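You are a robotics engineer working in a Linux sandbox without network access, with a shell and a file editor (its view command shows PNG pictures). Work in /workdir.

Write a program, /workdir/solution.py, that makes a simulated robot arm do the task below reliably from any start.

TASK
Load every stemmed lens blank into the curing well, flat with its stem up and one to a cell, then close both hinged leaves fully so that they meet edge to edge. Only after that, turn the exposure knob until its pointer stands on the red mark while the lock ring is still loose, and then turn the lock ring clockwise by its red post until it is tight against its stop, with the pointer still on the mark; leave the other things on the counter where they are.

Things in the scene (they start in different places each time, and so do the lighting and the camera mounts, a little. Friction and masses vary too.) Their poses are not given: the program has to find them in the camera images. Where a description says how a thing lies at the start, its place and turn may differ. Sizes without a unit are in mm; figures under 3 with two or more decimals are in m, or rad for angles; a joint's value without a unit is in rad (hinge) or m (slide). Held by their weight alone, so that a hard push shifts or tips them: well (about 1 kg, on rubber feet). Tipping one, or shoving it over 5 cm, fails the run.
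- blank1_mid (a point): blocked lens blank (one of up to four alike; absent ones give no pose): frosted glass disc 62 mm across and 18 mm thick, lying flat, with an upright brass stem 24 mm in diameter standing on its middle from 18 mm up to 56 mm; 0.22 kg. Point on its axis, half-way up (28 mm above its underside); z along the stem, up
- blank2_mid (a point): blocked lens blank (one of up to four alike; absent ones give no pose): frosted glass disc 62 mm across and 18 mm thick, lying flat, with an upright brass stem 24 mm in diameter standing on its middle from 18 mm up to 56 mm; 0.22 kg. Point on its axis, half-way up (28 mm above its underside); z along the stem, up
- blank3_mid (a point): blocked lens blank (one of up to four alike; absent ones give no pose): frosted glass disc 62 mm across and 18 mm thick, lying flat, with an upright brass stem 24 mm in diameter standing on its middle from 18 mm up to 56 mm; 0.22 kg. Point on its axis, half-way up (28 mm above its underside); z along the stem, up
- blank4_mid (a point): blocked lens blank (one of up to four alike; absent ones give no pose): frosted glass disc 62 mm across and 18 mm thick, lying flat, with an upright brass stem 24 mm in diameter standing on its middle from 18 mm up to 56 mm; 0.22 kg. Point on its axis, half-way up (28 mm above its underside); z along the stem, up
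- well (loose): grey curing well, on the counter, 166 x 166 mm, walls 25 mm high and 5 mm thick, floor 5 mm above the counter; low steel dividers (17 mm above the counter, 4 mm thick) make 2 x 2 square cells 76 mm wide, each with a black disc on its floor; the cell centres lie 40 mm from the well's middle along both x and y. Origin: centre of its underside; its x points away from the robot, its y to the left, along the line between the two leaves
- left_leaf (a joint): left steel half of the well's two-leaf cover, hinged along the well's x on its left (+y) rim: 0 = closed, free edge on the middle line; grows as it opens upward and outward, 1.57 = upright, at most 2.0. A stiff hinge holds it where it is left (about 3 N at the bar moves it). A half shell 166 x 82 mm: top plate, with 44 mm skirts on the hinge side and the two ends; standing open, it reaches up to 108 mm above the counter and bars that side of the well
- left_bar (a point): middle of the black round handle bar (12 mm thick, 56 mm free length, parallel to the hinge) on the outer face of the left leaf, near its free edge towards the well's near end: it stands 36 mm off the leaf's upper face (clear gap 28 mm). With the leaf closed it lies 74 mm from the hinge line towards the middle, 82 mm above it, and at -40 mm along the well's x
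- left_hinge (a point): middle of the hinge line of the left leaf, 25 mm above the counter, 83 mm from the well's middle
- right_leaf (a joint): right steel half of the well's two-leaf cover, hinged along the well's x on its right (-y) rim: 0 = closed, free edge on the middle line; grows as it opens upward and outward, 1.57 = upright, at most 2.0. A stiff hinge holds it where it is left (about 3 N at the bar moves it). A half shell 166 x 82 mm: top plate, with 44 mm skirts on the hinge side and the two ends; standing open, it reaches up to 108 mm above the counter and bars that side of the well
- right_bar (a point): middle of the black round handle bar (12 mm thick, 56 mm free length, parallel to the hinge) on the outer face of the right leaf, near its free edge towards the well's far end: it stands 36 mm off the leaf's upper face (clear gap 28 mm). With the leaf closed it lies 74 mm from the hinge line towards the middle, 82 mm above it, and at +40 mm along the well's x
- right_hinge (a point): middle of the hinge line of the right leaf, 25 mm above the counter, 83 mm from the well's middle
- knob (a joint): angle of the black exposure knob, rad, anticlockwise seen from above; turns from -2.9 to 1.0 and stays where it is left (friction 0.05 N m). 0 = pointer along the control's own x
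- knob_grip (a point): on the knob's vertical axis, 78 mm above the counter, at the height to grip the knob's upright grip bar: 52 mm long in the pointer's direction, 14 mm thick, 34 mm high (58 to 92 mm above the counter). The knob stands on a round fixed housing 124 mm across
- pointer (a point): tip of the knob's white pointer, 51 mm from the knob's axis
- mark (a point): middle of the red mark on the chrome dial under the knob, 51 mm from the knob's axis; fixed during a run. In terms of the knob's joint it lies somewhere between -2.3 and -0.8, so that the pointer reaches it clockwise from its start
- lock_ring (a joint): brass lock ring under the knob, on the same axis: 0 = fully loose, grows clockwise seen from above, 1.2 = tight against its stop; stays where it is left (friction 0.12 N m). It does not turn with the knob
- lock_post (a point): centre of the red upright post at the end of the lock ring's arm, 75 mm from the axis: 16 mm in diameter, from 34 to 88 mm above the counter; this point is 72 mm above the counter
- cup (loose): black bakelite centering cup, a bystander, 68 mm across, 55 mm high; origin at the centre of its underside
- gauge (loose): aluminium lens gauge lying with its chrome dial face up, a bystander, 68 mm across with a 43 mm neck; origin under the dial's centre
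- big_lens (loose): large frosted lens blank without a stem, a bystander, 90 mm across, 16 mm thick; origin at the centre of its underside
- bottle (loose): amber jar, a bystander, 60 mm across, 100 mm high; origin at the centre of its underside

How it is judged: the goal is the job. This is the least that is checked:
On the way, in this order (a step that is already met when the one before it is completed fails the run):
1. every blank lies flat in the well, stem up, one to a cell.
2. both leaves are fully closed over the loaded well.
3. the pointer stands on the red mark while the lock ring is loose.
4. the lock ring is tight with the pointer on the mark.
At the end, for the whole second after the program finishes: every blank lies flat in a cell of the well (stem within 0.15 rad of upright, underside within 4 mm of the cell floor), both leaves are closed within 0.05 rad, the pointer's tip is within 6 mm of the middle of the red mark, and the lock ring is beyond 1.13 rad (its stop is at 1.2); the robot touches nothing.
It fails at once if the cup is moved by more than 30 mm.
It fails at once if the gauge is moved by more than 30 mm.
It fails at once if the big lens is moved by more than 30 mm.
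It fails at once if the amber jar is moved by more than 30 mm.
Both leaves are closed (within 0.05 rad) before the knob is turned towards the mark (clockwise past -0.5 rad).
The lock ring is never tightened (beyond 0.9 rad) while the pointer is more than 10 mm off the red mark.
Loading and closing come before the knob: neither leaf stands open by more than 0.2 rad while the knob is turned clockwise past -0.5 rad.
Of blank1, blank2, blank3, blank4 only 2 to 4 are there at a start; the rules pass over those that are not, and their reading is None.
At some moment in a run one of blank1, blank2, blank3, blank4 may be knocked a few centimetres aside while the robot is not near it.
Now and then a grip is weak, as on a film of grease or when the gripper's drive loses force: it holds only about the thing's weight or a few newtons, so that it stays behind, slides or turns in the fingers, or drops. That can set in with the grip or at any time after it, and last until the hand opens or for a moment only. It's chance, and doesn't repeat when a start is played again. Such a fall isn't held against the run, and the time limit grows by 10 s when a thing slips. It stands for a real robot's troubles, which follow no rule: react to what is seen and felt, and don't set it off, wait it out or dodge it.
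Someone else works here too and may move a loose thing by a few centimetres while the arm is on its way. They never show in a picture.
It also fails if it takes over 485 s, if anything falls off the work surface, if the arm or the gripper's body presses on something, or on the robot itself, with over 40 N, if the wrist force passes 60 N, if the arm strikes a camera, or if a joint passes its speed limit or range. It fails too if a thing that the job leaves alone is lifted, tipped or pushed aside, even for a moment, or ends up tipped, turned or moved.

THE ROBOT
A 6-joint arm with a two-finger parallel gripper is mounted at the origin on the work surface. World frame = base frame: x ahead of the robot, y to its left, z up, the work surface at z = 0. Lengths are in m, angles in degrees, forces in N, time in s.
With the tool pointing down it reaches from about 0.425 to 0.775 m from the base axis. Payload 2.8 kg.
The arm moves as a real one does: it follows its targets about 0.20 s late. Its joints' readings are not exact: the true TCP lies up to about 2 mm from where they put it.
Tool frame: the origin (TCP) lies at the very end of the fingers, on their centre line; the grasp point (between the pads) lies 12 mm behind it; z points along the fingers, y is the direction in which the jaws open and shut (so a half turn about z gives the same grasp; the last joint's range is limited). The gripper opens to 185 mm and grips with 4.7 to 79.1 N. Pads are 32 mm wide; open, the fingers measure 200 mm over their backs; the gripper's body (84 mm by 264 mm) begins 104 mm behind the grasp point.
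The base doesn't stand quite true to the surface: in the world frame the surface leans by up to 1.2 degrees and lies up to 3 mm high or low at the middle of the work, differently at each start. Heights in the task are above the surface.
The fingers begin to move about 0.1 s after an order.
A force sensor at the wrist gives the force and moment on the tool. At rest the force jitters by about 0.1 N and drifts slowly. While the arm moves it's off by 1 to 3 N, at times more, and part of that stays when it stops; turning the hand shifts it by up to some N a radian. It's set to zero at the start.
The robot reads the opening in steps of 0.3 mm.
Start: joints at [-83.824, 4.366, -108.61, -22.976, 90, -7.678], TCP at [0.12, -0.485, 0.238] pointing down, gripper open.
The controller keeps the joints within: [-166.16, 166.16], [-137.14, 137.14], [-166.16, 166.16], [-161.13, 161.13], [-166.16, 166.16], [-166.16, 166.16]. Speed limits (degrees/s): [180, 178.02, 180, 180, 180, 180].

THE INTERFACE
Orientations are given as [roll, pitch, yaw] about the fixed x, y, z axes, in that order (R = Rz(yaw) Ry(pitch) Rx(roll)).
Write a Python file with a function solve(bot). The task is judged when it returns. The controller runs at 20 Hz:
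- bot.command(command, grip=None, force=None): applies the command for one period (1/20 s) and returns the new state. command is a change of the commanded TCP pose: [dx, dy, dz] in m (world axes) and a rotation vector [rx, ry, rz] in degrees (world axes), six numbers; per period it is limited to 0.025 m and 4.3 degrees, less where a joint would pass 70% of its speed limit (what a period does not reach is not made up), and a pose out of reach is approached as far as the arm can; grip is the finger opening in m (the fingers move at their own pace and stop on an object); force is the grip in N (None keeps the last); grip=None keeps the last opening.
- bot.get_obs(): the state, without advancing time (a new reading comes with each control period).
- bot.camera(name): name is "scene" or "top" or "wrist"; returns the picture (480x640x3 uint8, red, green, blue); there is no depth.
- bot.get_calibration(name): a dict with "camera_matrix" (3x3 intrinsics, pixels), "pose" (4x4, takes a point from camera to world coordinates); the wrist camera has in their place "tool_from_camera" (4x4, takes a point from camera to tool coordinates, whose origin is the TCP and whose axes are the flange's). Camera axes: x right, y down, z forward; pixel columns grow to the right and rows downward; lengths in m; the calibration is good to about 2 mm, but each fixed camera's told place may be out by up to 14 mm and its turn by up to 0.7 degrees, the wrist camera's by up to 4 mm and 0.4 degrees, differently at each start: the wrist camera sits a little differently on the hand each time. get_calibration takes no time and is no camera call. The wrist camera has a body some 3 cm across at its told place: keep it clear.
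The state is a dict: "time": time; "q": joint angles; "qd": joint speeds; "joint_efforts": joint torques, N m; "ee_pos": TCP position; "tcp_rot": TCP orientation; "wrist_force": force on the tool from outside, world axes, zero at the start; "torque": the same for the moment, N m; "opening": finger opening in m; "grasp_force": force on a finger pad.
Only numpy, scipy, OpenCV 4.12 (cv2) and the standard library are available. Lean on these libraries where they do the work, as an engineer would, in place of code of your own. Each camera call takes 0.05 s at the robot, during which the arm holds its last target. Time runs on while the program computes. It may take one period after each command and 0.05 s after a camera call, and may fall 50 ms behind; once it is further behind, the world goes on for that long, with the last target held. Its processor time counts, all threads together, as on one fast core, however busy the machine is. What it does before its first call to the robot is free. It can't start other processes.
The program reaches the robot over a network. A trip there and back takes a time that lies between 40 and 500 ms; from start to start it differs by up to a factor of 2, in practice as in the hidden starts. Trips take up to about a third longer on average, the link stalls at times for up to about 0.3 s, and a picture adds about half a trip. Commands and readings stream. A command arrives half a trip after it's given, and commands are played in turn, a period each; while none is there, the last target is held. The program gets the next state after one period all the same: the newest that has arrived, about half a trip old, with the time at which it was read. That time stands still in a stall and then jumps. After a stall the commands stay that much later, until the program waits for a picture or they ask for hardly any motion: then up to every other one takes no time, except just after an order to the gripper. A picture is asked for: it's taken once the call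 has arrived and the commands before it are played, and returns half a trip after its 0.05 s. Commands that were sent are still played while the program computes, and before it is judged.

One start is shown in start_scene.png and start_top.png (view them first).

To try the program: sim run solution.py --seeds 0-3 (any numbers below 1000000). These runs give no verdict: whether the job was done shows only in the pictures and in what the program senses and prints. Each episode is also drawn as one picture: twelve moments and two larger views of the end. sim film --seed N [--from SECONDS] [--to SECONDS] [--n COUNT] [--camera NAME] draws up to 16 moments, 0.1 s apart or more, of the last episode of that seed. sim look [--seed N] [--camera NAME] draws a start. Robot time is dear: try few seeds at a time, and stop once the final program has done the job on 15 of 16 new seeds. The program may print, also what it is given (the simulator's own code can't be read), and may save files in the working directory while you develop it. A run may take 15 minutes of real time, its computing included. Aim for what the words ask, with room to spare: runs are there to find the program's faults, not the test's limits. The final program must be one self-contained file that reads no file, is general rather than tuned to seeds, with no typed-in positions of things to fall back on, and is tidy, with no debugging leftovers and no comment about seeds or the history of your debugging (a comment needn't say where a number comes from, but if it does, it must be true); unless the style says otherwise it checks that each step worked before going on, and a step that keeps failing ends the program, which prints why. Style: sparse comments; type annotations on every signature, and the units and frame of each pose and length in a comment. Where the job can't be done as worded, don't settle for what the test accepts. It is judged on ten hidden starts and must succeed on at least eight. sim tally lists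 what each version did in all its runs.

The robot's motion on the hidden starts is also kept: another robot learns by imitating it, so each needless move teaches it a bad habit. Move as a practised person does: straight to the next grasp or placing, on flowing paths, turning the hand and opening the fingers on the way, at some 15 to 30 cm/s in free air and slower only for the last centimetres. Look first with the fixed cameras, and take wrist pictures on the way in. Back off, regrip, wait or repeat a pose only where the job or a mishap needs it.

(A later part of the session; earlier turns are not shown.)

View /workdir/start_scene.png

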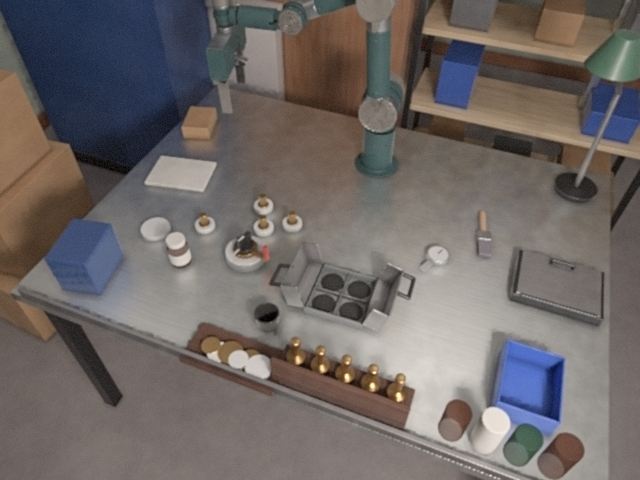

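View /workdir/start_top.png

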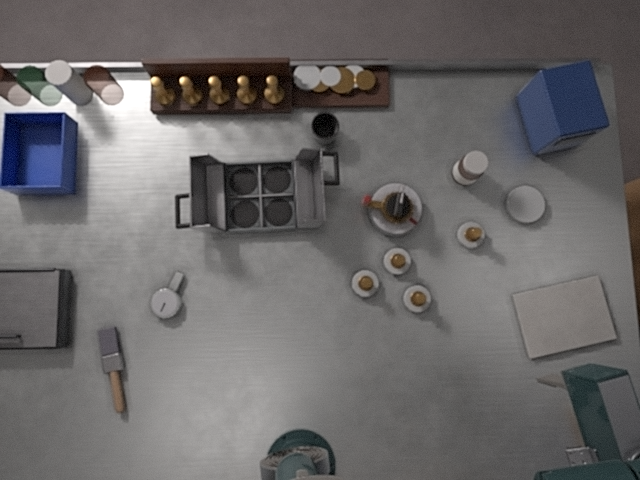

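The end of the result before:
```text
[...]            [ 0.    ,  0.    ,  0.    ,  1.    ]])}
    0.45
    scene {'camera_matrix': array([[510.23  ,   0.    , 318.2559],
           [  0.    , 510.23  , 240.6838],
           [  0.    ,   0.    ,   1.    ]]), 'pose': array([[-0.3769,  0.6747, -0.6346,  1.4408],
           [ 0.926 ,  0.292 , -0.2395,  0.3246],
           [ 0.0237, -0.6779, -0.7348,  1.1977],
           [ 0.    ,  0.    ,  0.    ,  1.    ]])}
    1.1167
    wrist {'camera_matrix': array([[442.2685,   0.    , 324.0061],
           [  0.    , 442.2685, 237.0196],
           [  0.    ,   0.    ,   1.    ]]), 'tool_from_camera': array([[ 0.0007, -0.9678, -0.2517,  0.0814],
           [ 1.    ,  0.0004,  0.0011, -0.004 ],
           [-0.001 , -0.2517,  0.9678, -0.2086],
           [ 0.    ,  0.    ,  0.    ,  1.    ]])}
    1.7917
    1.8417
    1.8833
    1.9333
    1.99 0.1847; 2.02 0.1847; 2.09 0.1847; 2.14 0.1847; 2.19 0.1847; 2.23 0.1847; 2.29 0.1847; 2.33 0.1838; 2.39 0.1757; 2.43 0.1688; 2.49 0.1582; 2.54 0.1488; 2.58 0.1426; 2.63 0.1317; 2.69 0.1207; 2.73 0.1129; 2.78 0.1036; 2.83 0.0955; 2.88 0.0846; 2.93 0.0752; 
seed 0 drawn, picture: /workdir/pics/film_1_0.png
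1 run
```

```bash
cd /workdir; cat > probe1.py <<'E'
import numpy as np, pickle
from scipy.spatial.transform import Rotation as R
def solve(bot):
    shots=[];log=[]
    cal={n:bot.get_calibration(n) for n in ('top','scene','wrist')}
    o=bot.get_obs(); st={'p':np.array(o['ee_pos']),'r':R.from_euler('xyz',o['tcp_rot'],degrees=True)}
    def shot(n,tag):
        im=bot.camera(n); shots.append((tag,n,im,bot.get_obs()))
    def go(p,yaw,g=None,pitch=0):
        p=np.array(p);p0=st['p'].copy();r0=st['r'];r1=R.from_euler('xyz',[180,pitch,yaw],degrees=True)
        rv=(r1*r0.inv()).as_rotvec()
        T=max(np.linalg.norm(p-p0)/0.17,np.degrees(np.linalg.norm(rv))/42,0.6);n=int(T*20)
        for i in range(1,n+13):
            u=min(i/n,1);s=u**3*(10-15*u+6*u*u)
            q=p0+s*(p-p0);r=R.from_rotvec(rv*s)*r0
            o=bot.command(list(q-st['p'])+list((r*st['r'].inv()).as_rotvec(degrees=True)),grip=g)
            st['p'],st['r']=q,r;log.append((q,r.as_quat(),o))
    def bp(u,v,z):
        K=cal['top']['camera_matrix'];T=cal['top']['pose'];d=T[:3,:3]@np.linalg.solve(K,[u,v,1]);return T[:3,3]+d*(z-T[2,3])/d[2]
    shot('top','start');shot('scene','start');shot('wrist','start')
    b=bp(416,317,0.04);w=bp(180,238,0.005);k=bp(323,224,0.04);print(b,w,k)
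    go([b[0],b[1],0.12],-30,0.055);shot('wrist','blank')
    go([k[0],k[1],0.14],-120,0.045);shot('wrist','knob')
    go([k[0],k[1],0.14],-45);shot('wrist','knob')
    go([k[0],k[1],0.14],30);shot('wrist','knob');shot('scene','knob');shot('top','knob')
    go([k[0],k[1],0.14],120);shot('wrist','knob')
    go([w[0],w[1],0.16],80,0.024);shot('wrist','well')
    go([w[0],w[1],0.16],-12);shot('wrist','well');shot('scene','well');shot('top','well')
    go([w[0]-0.04,w[1]-0.05,0.15],-12);shot('wrist','well')
    go([w[0]+0.0,w[1]-0.17,0.15],-12,0.032);shot('wrist','bar')
    pickle.dump((cal,shots,log),open('data/p1.pkl','wb'))
E
sim run probe1.py --seeds 0; python3 -c "
import pickle,cv2,numpy as np
cal,shots,log=pickle.load(open('data/p1.pkl','rb'))
w=[s[2][...,::-1] for s in shots if s[1]=='wrist']
cv2.imwrite('m.png',np.vstack([np.hstack(w[1+i*3:4+i*3]) for i in range(3)]))
o=[s[2][...,::-1] for s in shots if s[1]!='wrist'][2:]
cv2.imwrite('m2.png',np.vstack([np.hstack(o[:2]),np.hstack(o[2:])]))
np.set_printoptions(precision=4,suppress=True,linewidth=200)
for q,r,o in log[:75]: print(round(o['time'],2),q,o['ee_pos'],o['tcp_rot'],o['wrist_force'])
for s in shots: print(s[0],s[1],s[3]['time'],s[3]['ee_pos'],s[3]['tcp_rot'],s[3]['q'],s[3]['wrist_force'])
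"
```

View /workdir/m.png

View /workdir/m2.png

```text
seed 0: ran (32.79 s)
  peaks (forces smoothed over 0.04 s; joint_speed as a share of its limit): {'wrist_N': 1.67, 'joint_speed': 0.6}
  printed:
    [ 0.33913544 -0.27863783  0.04      ] [0.53427161 0.27215723 0.005     ] [ 0.55657594 -0.07121329  0.04      ]
seed 0 drawn, picture: /workdir/pics/film_2_0.png
1 run
1.84 [ 0.1197 -0.4849  0.2377] [ 0.1197 -0.485   0.2377] [-179.9851    0.1104  -76.1458] [-0.0581  0.018   0.0071]
1.88 [ 0.12   -0.4847  0.2376] [ 0.1197 -0.485   0.2377] [-179.9867    0.107   -76.1449] [0.0962 0.0026 0.0251]
1.93 [ 0.1206 -0.4841  0.2372] [ 0.1197 -0.485   0.2377] [-179.9833    0.1099  -76.1457] [0.0669 0.0797 0.0165]
1.99 [ 0.1219 -0.4829  0.2366] [ 0.1197 -0.485   0.2377] [-179.9854    0.106   -76.1458] [ 0.0273  0.1345 -0.0122]
2.02 [ 0.1237 -0.4812  0.2356] [ 0.1197 -0.485   0.2377] [-179.9837    0.1096  -76.1477] [-0.0522  0.1321 -0.0201]
2.09 [ 0.1264 -0.4787  0.2341] [ 0.1197 -0.485   0.2377] [-179.9865    0.1119  -76.147 ] [ 0.086  -0.0665 -0.1083]
2.14 [ 0.1299 -0.4754  0.2323] [ 0.1197 -0.485   0.2377] [-179.9864    0.1058  -76.1457] [0.1456 0.0811 0.0465]
2.19 [ 0.1342 -0.4713  0.2299] [ 0.1197 -0.485   0.2377] [-179.9855    0.1093  -76.1462] [-0.0619 -0.0187 -0.15  ]
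2.23 [ 0.1395 -0.4664  0.2271] [ 0.1197 -0.485   0.2377] [-179.9831    0.1111  -76.1448] [ 0.0071  0.1118 -0.0866]
2.29 [ 0.1456 -0.4607  0.2239] [ 0.1197 -0.485   0.2377] [-179.9839    0.1109  -76.1447] [-0.0935  0.158  -0.1334]
2.33 [ 0.1525 -0.4541  0.2201] [ 0.1197 -0.485   0.2377] [-179.9854    0.112   -76.1476] [ 0.0374 -0.065  -0.1108]
2.39 [ 0.1602 -0.4469  0.216 ] [ 0.1197 -0.485   0.2377] [-179.9848    0.1108  -76.1457] [ 0.1186  0.0415 -0.2097]
2.43 [ 0.1686 -0.439   0.2115] [ 0.1197 -0.4849  0.2377] [-179.9843    0.1146  -76.1455] [-0.0386 -0.004  -0.0253]
2.49 [ 0.1777 -0.4304  0.2066] [ 0.1198 -0.4849  0.2377] [-179.9857    0.108   -76.1379] [-0.4433 -0.4705  0.2548]
2.54 [ 0.1874 -0.4213  0.2014] [ 0.1203 -0.4846  0.2373] [-179.9835    0.1103  -76.0053] [-0.8565 -0.4021  0.222 ]
2.58 [ 0.1975 -0.4118  0.196 ] [ 0.121  -0.484   0.2369] [-179.9854    0.1057  -75.8316] [-0.5887 -0.512   0.2756]
2.63 [ 0.2079 -0.402   0.1904] [ 0.123  -0.4822  0.2358] [-179.9883    0.0937  -75.4111] [-0.6731 -0.4681  0.1623]
2.69 [ 0.2186 -0.392   0.1847] [ 0.126  -0.4794  0.2342] [-179.9904    0.0757  -74.7865] [-0.9893 -0.3861  0.0438]
2.73 [ 0.2294 -0.3818  0.1789] [ 0.1288 -0.4769  0.2329] [-179.9934    0.0521  -74.2039] [-0.4316  0.0201 -0.5539]
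2.78 [ 0.2402 -0.3716  0.1731] [ 0.1329 -0.4731  0.231 ] [-179.998     0.0256  -73.3529] [-0.083  -0.3261 -0.682 ]
2.83 [ 0.2509 -0.3616  0.1673] [ 0.137  -0.4694  0.2289] [-179.9991    0.0081  -72.5091] [-1.0724  0.0297  0.4054]
2.88 [ 0.2614 -0.3518  0.1617] [ 0.1436 -0.4634  0.2256] [179.9982  -0.0074 -71.1527] [-0.9423 -1.0612  0.3783]
2.93 [ 0.2715 -0.3423  0.1563] [ 0.1501 -0.4575  0.2223] [179.9961  -0.0149 -69.813 ] [-1.0118  0.1016  0.3596]
2.99 [ 0.2811 -0.3332  0.1511] [ 0.1586 -0.4497  0.2179] [179.9952  -0.0338 -68.0511] [-1.4468 -1.3536  0.387 ]
3.04 [ 0.2902 -0.3247  0.1463] [ 0.1666 -0.4423  0.2136] [179.9918  -0.0418 -66.3794] [-1.6261 -0.3286  1.0482]
3.09 [ 0.2986 -0.3167  0.1417] [ 0.1753 -0.4343  0.209 ] [179.9881  -0.0479 -64.5764] [-1.3356  1.1036  0.5434]
3.14 [ 0.3063 -0.3095  0.1376] [ 0.1846 -0.4258  0.2041] [179.9886  -0.0551 -62.6493] [-1.659  -0.0797  0.2764]
3.18 [ 0.3133 -0.303   0.1339] [ 0.1927 -0.4183  0.1998] [179.9864  -0.0605 -60.9652] [-1.8826 -0.5864 -0.3665]
3.23 [ 0.3194 -0.2972  0.1306] [ 0.2028 -0.4089  0.1944] [179.9871  -0.0614 -58.8646] [-1.3933 -0.6171 -0.4268]
3.29 [ 0.3246 -0.2923  0.1278] [ 0.2149 -0.3977  0.188 ] [179.9824  -0.0719 -56.3412] [-1.7572 -0.3746 -0.8647]
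3.33 [ 0.3289 -0.2882  0.1255] [ 0.2236 -0.3895  0.1838] [179.9675  -0.1298 -54.506 ] [-1.7504 -0.662  -1.1512]
3.38 [ 0.3324 -0.285   0.1236] [ 0.2325 -0.3814  0.1799] [179.9373  -0.2414 -52.6559] [-2.848  -0.5443 -0.3631]
3.43 [ 0.3351 -0.2825  0.1222] [ 0.2449 -0.3701  0.1742] [179.9047  -0.3566 -50.0769] [-2.5573  0.1913  1.1689]
3.48 [ 0.337  -0.2807  0.1212] [ 0.2553 -0.3604  0.1688] [179.8907  -0.3873 -47.8977] [-2.464   0.8922 -0.3918]
3.54 [ 0.3382 -0.2795  0.1205] [ 0.267  -0.3492  0.1625] [179.8939  -0.3759 -45.4349] [-2.1363 -0.3048 -1.517 ]
3.59 [ 0.3388 -0.2789  0.1202] [ 0.2765 -0.3401  0.1572] [179.8964  -0.3611 -43.4054] [-3.1632  0.3746 -0.2394]
3.64 [ 0.3391 -0.2787  0.12  ] [ 0.2856 -0.3313  0.1522] [179.8998  -0.342  -41.4818] [-3.7011 -0.1295 -1.4614]
3.68 [ 0.3391 -0.2786  0.12  ] [ 0.2927 -0.3244  0.1483] [179.9008  -0.3278 -39.9679] [-2.9409 -0.2652 -0.0423]
3.73 [ 0.3391 -0.2786  0.12  ] [ 0.3006 -0.3168  0.1439] [179.9038  -0.3152 -38.2795] [-3.1785 -0.1148 -0.1624]
3.79 [ 0.3391 -0.2786  0.12  ] [ 0.3089 -0.3087  0.1393] [179.9079  -0.301  -36.5005] [-3.1679 -0.6506 -0.0953]
3.84 [ 0.3391 -0.2786  0.12  ] [ 0.3152 -0.3025  0.1358] [179.9097  -0.2895 -35.1525] [-2.8026  0.0544 -0.0405]
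3.89 [ 0.3391 -0.2786  0.12  ] [ 0.3206 -0.2971  0.1328] [179.9133  -0.2755 -33.9729] [-3.1286 -0.1151 -0.8841]
3.93 [ 0.3391 -0.2786  0.12  ] [ 0.3246 -0.2932  0.1306] [179.9141  -0.2698 -33.1294] [-3.9362  0.1988 -0.9479]
3.99 [ 0.3391 -0.2786  0.12  ] [ 0.3292 -0.2888  0.128 ] [179.9165  -0.2654 -32.1464] [-3.6842  0.3692  0.158 ]
4.03 [ 0.3391 -0.2786  0.12  ] [ 0.3318 -0.2863  0.1264] [179.9224  -0.2482 -31.5927] [-4.0147 -0.1314  0.1276]
4.07 [ 0.3391 -0.2786  0.12  ] [ 0.3335 -0.2847  0.1252] [179.9286  -0.2264 -31.229 ] [-3.6545 -0.5715  0.4244]
4.12 [ 0.3391 -0.2786  0.12  ] [ 0.3354 -0.2828  0.1238] [179.9383  -0.1933 -30.8104] [-3.4988 -0.912  -0.2116]
4.18 [ 0.3391 -0.2786  0.12  ] [ 0.3371 -0.2812  0.1226] [179.9461  -0.1633 -30.4494] [-3.8237 -0.9695 -0.3442]
4.23 [ 0.3391 -0.2786  0.12  ] [ 0.3379 -0.2805  0.122 ] [179.9509  -0.1561 -30.2883] [-3.8776 -0.9353 -0.0878]
4.28 [ 0.3391 -0.2786  0.12  ] [ 0.3383 -0.2801  0.1217] [179.9533  -0.1529 -30.1927] [-3.9768 -0.7941 -0.2579]
5.03 [ 0.3392 -0.2786  0.12  ] [ 0.3391 -0.2792  0.1208] [179.966   -0.1027 -30.0024] [-4.2674 -0.8993 -0.0976]
5.08 [ 0.3394 -0.2784  0.12  ] [ 0.3391 -0.2792  0.1208] [179.9678  -0.1023 -30.0034] [-4.2365 -0.904  -0.044 ]
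5.12 [ 0.3398 -0.278   0.1201] [ 0.3391 -0.2792  0.1208] [179.9666  -0.1039 -30.0024] [-4.3033 -0.8881 -0.028 ]
5.17 [ 0.3408 -0.2771  0.1201] [ 0.3391 -0.2792  0.1208] [179.9655  -0.1046 -29.9995] [-4.3406 -0.9385 -0.0518]
5.23 [ 0.3422 -0.2757  0.1203] [ 0.3391 -0.2792  0.1207] [179.9678  -0.0981 -30.0007] [-4.248  -0.9454  0.0419]
5.28 [ 0.3442 -0.2738  0.1205] [ 0.3391 -0.2792  0.1208] [179.966   -0.1002 -30.0027] [-4.3035 -0.922  -0.0611]
5.33 [ 0.3469 -0.2713  0.1207] [ 0.3391 -0.2792  0.1207] [179.9672  -0.0982 -30.0028] [-4.1856 -0.9068 -0.0566]
5.38 [ 0.3502 -0.2681  0.121 ] [ 0.3391 -0.2792  0.1208] [179.9659  -0.1016 -29.9999] [-4.1441 -0.8562  0.0093]
5.42 [ 0.3542 -0.2642  0.1214] [ 0.3391 -0.2792  0.1207] [179.9685  -0.1004 -29.9988] [-4.2716 -0.9499 -0.0637]
5.47 [ 0.359  -0.2597  0.1218] [ 0.3391 -0.2791  0.1208] [179.9759  -0.1032 -30.0034] [-4.3846 -0.9109 -0.0285]
5.53 [ 0.3645 -0.2545  0.1223] [ 0.3392 -0.2791  0.1208] [179.9931  -0.1082 -30.0001] [-4.2433 -0.9618 -0.2117]
5.58 [ 0.3706 -0.2486  0.1229] [ 0.3392 -0.2791  0.1208] [179.9913  -0.1122 -30.0028] [-4.2942 -0.9468 -0.2368]
5.63 [ 0.3774 -0.2422  0.1235] [ 0.3394 -0.2789  0.1208] [179.992   -0.1093 -29.9707] [-4.5261 -0.8725 -0.0381]
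5.68 [ 0.3848 -0.2351  0.1242] [ 0.3397 -0.2785  0.1208] [179.9928  -0.1109 -30.1119] [-4.1672 -0.9519  0.2782]
5.71 [ 0.3927 -0.2275  0.1249] [ 0.3399 -0.2782  0.1208] [179.9952  -0.1107 -30.2645] [-4.1452 -1.444   0.1781]
5.78 [ 0.4011 -0.2195  0.1257] [ 0.3409 -0.277   0.1207] [179.9938  -0.1073 -30.8131] [-4.3507 -1.415   0.1701]
5.83 [ 0.41   -0.2111  0.1265] [ 0.3424 -0.2751  0.1206] [179.999   -0.0933 -31.5503] [-4.1044 -1.4482 -0.128 ]
5.88 [ 0.4191 -0.2023  0.1274] [ 0.3441 -0.2729  0.1204] [-179.9913   -0.0643  -32.3931] [-4.2347 -1.7001  0.5941]
5.92 [ 0.4286 -0.1933  0.1282] [ 0.3459 -0.2706  0.1203] [-179.9856   -0.0439  -33.2843] [-4.1457 -0.7903  0.3575]
5.97 [ 0.4382 -0.1842  0.1291] [ 0.3482 -0.268   0.1203] [-179.9813   -0.0355  -34.3548] [-3.6486 -0.9393  0.6765]
6.03 [ 0.4479 -0.1749  0.13  ] [ 0.3532 -0.2631  0.1206] [-179.977    -0.0224  -36.4536] [-3.9316 -0.935   0.1188]
6.08 [ 0.4575 -0.1657  0.1309] [ 0.3569 -0.2596  0.121 ] [-179.9764   -0.0235  -38.016 ] [-4.0499 -0.3186  0.2337]
6.12 [ 0.4672 -0.1565  0.1318] [ 0.3621 -0.2549  0.1215] [-179.9756   -0.0301  -40.1396] [-3.9835 -0.497   0.1167]
6.17 [ 0.4766 -0.1475  0.1326] [ 0.3679 -0.2494  0.122 ] [-179.9727   -0.0261  -42.5306] [-4.1947 -0.9878  1.0065]
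6.23 [ 0.4858 -0.1388  0.1335] [ 0.3754 -0.2424  0.1227] [-179.9722   -0.0237  -45.6474] [-4.1091 -0.9589  0.2008]
start top 0.45 [ 0.1197 -0.485   0.2377] [-179.9879    0.1112  -76.1457] [ -83.8223    4.3988 -108.6603  -22.9473   89.9971   -7.6765] [ 0.0603 -0.0078  0.0712]
start scene 1.1167 [ 0.1197 -0.485   0.2377] [-179.9841    0.1067  -76.1462] [ -83.8232    4.3955 -108.6593  -22.947    90.0015   -7.677 ] [-0.0612  0.1219 -0.0238]
start wrist 1.7917 [ 0.1197 -0.485   0.2377] [-179.9844    0.1113  -76.1462] [ -83.8229    4.3997 -108.6583  -22.9456   90.0006   -7.6767] [ 0.019   0.1136 -0.0436]
blank wrist 4.9667 [ 0.3391 -0.2792  0.1208] [179.9662  -0.1027 -30.0068] [ -48.2158    8.8973 -134.6184  -53.6239   89.9999  -18.209 ] [-4.2014 -0.854   0.0029]
knob wrist 8.3667 [ 0.5566 -0.0717  0.1408] [ 179.9851   -0.0999 -120.0016] [ -14.1301   21.748  -108.9793  -40.6856   89.908   105.8715] [ 3.4154 -2.1253 -0.1083]
knob wrist 11.4 [ 0.5566 -0.0717  0.1406] [179.9413  -0.1071 -44.9875] [ -14.1261   21.7509 -109.1318  -40.9445   89.8947   30.8614] [-3.1213 -0.2721  0.0387]
knob wrist 14.4333 [ 0.5566 -0.0716  0.1404] [179.9998  -0.0938  30.004 ] [ -14.2041   21.7499 -109.1883  -41.0056   90.0652  -44.208 ] [-6.3573 -5.912  -0.174 ]
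knob scene 15.0917 [ 0.5567 -0.0717  0.1408] [179.968   -0.1247  29.9955] [ -14.2106   21.7071 -109.1881  -41.0069   90.064   -44.2061] [-6.4788 -5.7486  0.0356]
knob top 15.7667 [ 0.5567 -0.0717  0.1408] [179.9674  -0.1239  29.9957] [ -14.2098   21.704  -109.1893  -41.0048   90.063   -44.2054] [-6.4243 -5.8859  0.1013]
knob wrist 19.1583 [ 0.5567 -0.0718  0.1411] [179.9449  -0.1002 119.974 ] [ -14.2453   21.7054 -108.9673  -40.6423   90.1102 -134.2192] [ -0.5069 -10.5928   0.0061]
well wrist 22.4583 [0.5343 0.2716 0.1607] [179.9899  -0.1039  79.9969] [ 20.5085  24.7132 -99.0022 -33.7768  90.0844 -59.4884] [-4.0036 -9.492   0.028 ]
well wrist 25.8833 [0.5343 0.2716 0.1608] [179.9759  -0.0928 -12.0048] [ 20.582   24.7151 -98.9984 -33.7788  89.9298  32.5867] [-5.3073 -1.9499  0.004 ]
well scene 26.575 [0.5342 0.2716 0.1604] [179.9598  -0.0657 -12.0013] [ 20.5843  24.7481 -98.9975 -33.7793  89.9307  32.5856] [-5.2669 -2.0511  0.0132]
well top 27.3333 [0.5342 0.2716 0.1604] [179.9599  -0.0674 -12.0034] [ 20.5842  24.746  -98.9994 -33.7806  89.9299  32.5876] [-5.3576 -1.9977 -0.0031]
well wrist 29.3167 [0.4944 0.2217 0.1508] [179.9815  -0.1118 -12.005 ] [  17.102    18.1236 -112.147   -40.3593   89.9295   29.107 ] [-5.3019 -1.8496  0.1331]
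bar wrist 31.2833 [0.5343 0.1017 0.1508] [179.9623  -0.1253 -11.9861] [   3.7553   18.3911 -111.747   -40.2485   89.9297   15.7413] [-5.297  -1.8038  0.1184]
```

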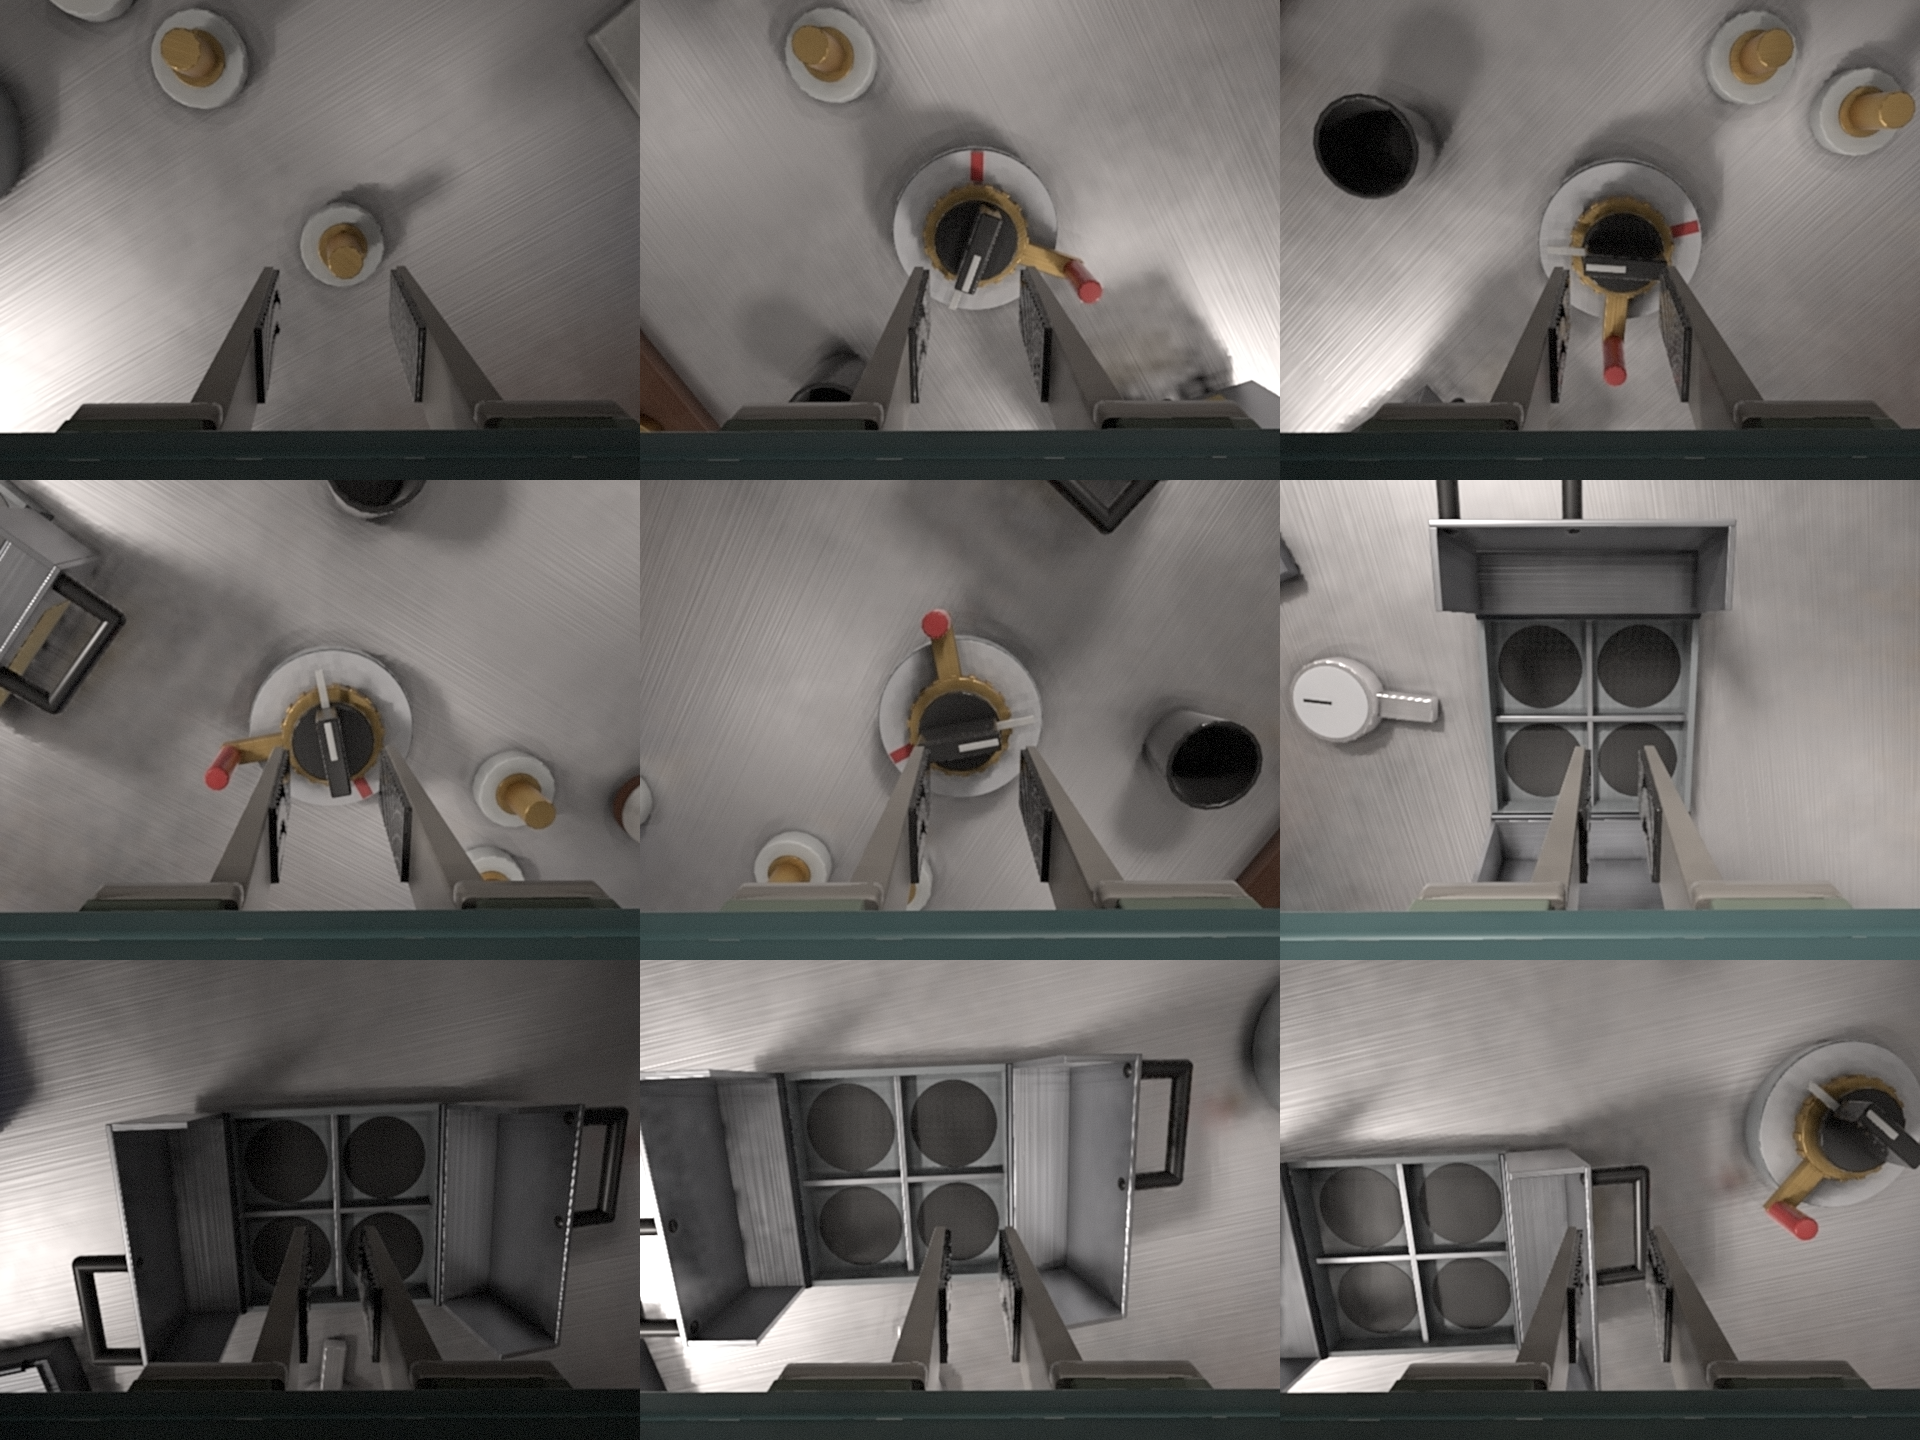

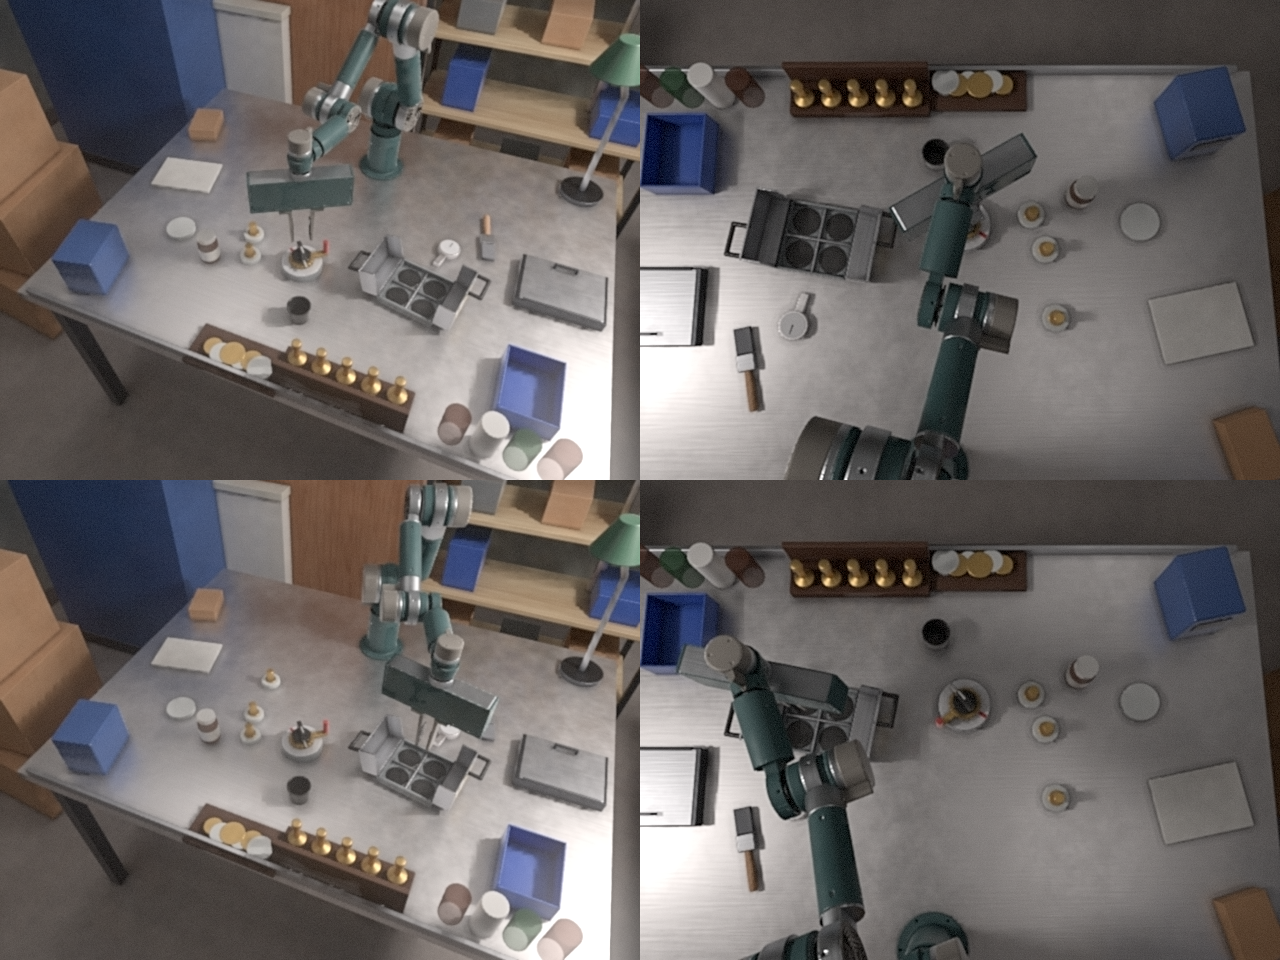

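```bash
cd /workdir; python3 -c "
import pickle,cv2,numpy as np
cal,shots,log=pickle.load(open('data/p1.pkl','rb'))
w=[s[2][...,::-1] for s in shots if s[1]=='wrist']
def z(i,x,y,W=240,H=180,f=4): return cv2.resize(w[i][y:y+H,x:x+W],None,fx=f,fy=f,interpolation=cv2.INTER_CUBIC)
cv2.imwrite('m.png',np.vstack([np.hstack([z(0,0,240),z(0,400,240)]),np.hstack([z(1,220,190),z(1,90,0)])]))
cv2.imwrite('m2.png',np.vstack([np.hstack([z(2,230,140),z(4,190,155)]),np.hstack([z(9,400,70),z(9,200,170)])]))
"
```

View /workdir/m.png

View /workdir/m2.png

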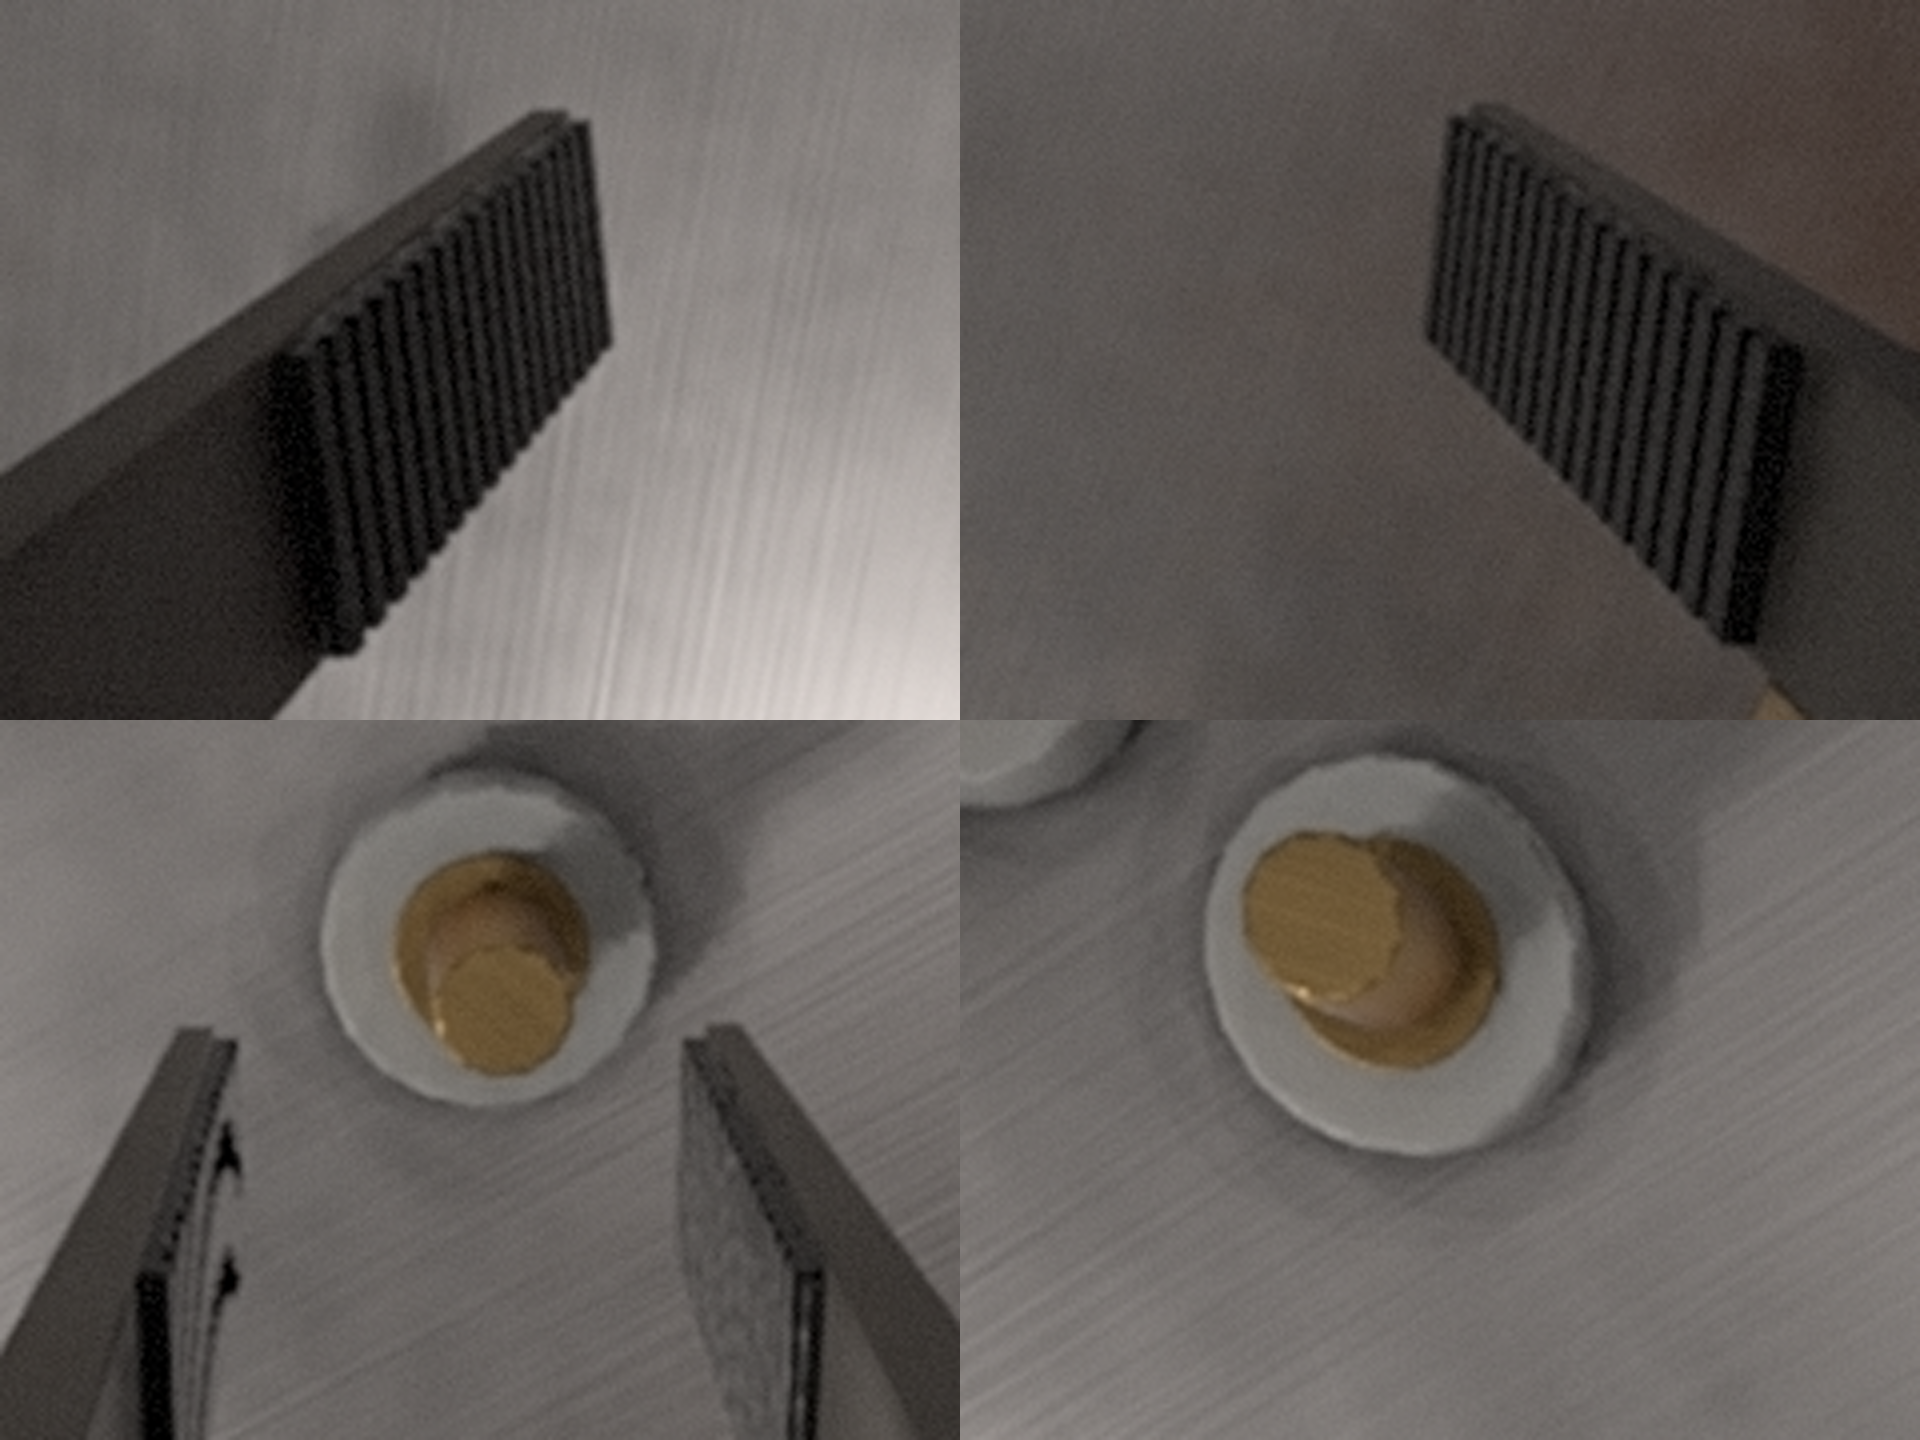

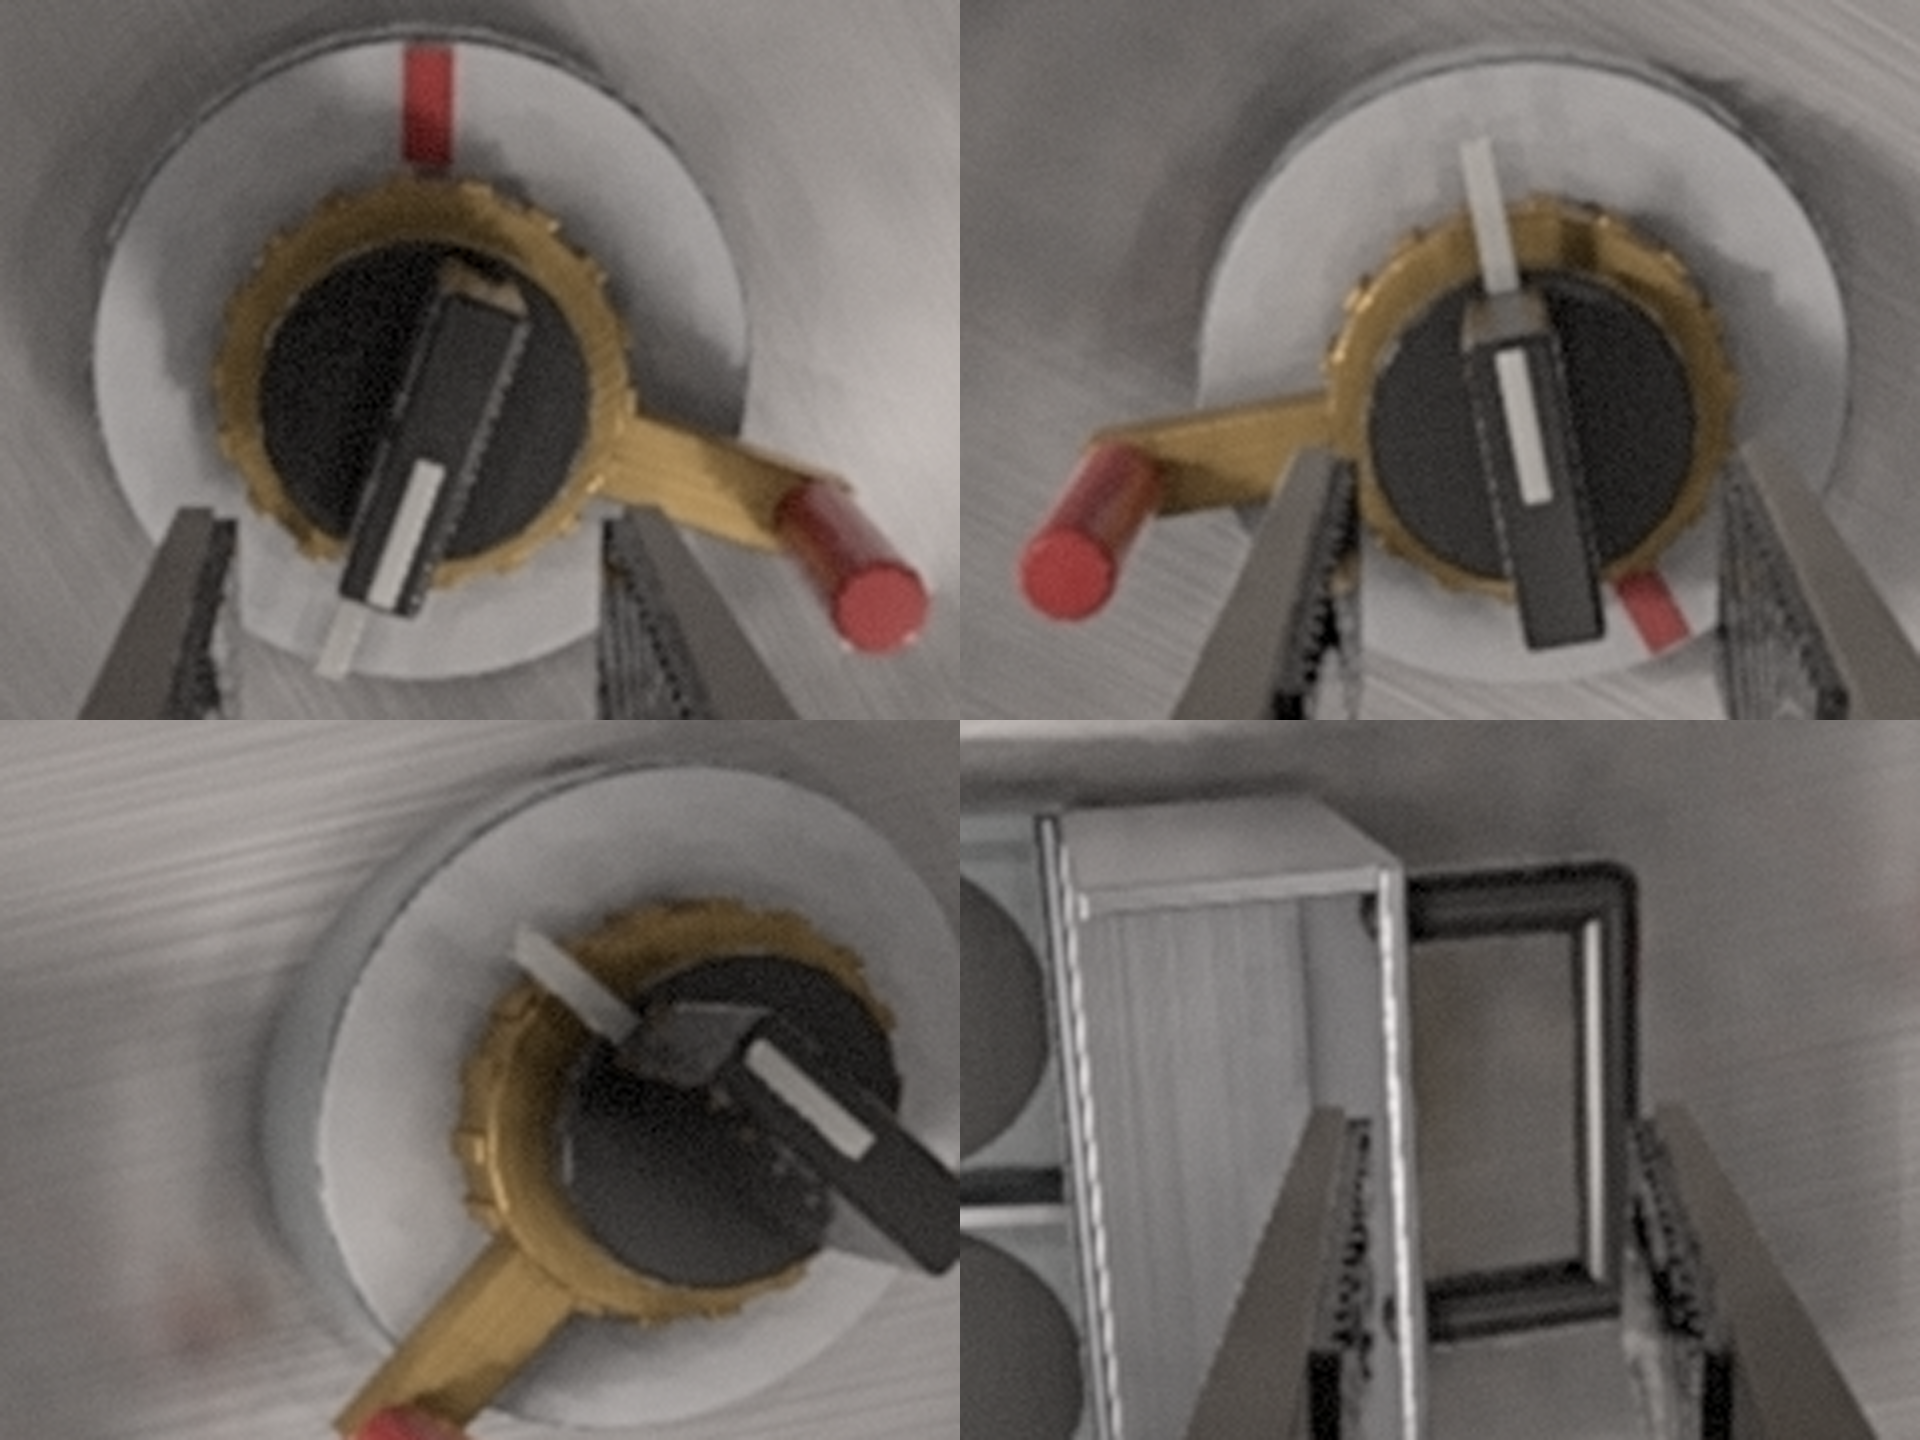

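```bash
cd /workdir; cat > cal.py <<'E'
import pickle,cv2,numpy as np
from scipy.spatial.transform import Rotation as R
from scipy.optimize import least_squares
from scipy.ndimage import map_coordinates
np.set_printoptions(precision=4,suppress=True,linewidth=200)
cal,shots,log=pickle.load(open('data/p1.pkl','rb'))
W=[s for s in shots if s[1]=='wrist']
K=cal['wrist']['camera_matrix'];TC=cal['wrist']['tool_from_camera']
def tool(o):
    T=np.eye(4);T[:3,:3]=R.from_euler('xyz',o['tcp_rot'],degrees=True).as_matrix();T[:3,3]=o['ee_pos'];return T
def proj(T,P,K=K,k1=0):
    c=(P-T[:3,3])@T[:3,:3];n=c[:,:2]/c[:,2:];n=n*(1+k1*(n**2).sum(1,keepdims=True));return n*K[0,0]+K[:2,2]
def bp(T,u,v,z):
    d=T[:3,:3]@np.linalg.solve(K,[u,v,1]);return T[:3,3]+d*(z-T[2,3])/d[2]
if __name__=='__main__':
    o=W[0][3]['opening']/2
    print(proj(TC,np.array([[.016,-o,0],[-.016,-o,0],[.016,o,0],[-.016,o,0]])))
    for i,(u,v) in {2:(450,291),3:(335,375),4:(217,298),5:(296,143),9:(526,269)}.items(): print('post',bp(tool(W[i][3])@TC,u,v,.088))
    for i,(u,v) in {2:(337,166),3:(407,229),4:(363,308),5:(262,273)}.items(): print('mark',bp(tool(W[i][3])@TC,u,v,.03))
    for i,uv in {6:[(260,186),(359,186)],7:[(286,201),(384,198)],8:[(210,167),(314,163),(220,265)],9:[(80,244),(182,241),(98,336),(192,333)]}.items(): print('disc',[bp(tool(W[i][3])@TC,u,v,.005) for u,v in uv])
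    print(bp(tool(W[1][3])@TC,180,48,.056),bp(tool(W[1][3])@TC,345,263,.056),bp(tool(W[3][3])@TC,495,45,.056),bp(tool(W[3][3])@TC,615,108,.056))
E
python3 cal.py
```

```text
[[144.4479 258.7964]
 [150.7958 318.5437]
 [518.5509 258.9394]
 [511.5884 318.6281]]
post [ 0.5018 -0.015   0.088 ]
post [ 0.4967 -0.0171  0.088 ]
post [ 0.4982 -0.023   0.088 ]
post [ 0.5046 -0.0214  0.088 ]
post [ 0.4978 -0.0204  0.088 ]
mark [ 0.5262 -0.1131  0.03  ]
mark [ 0.5189 -0.1162  0.03  ]
mark [ 0.5194 -0.124   0.03  ]
mark [ 0.5276 -0.1231  0.03  ]
disc [array([0.484 , 0.3114, 0.005 ]), array([0.5646, 0.2973, 0.005 ])]
disc [array([0.5591, 0.3024, 0.005 ]), array([0.5446, 0.222 , 0.005 ])]
disc [array([0.5599, 0.3041, 0.005 ]), array([0.5459, 0.2225, 0.005 ]), array([0.4792, 0.3179, 0.005 ])]
disc [array([0.561 , 0.3068, 0.005 ]), array([0.5459, 0.2232, 0.005 ]), array([0.4782, 0.3199, 0.005 ]), array([0.4638, 0.2385, 0.005 ])]
[ 0.4886 -0.2656  0.056 ] [ 0.3281 -0.2844  0.056 ] [ 0.5749 -0.2338  0.056 ] [ 0.4919 -0.2643  0.056 ]
```

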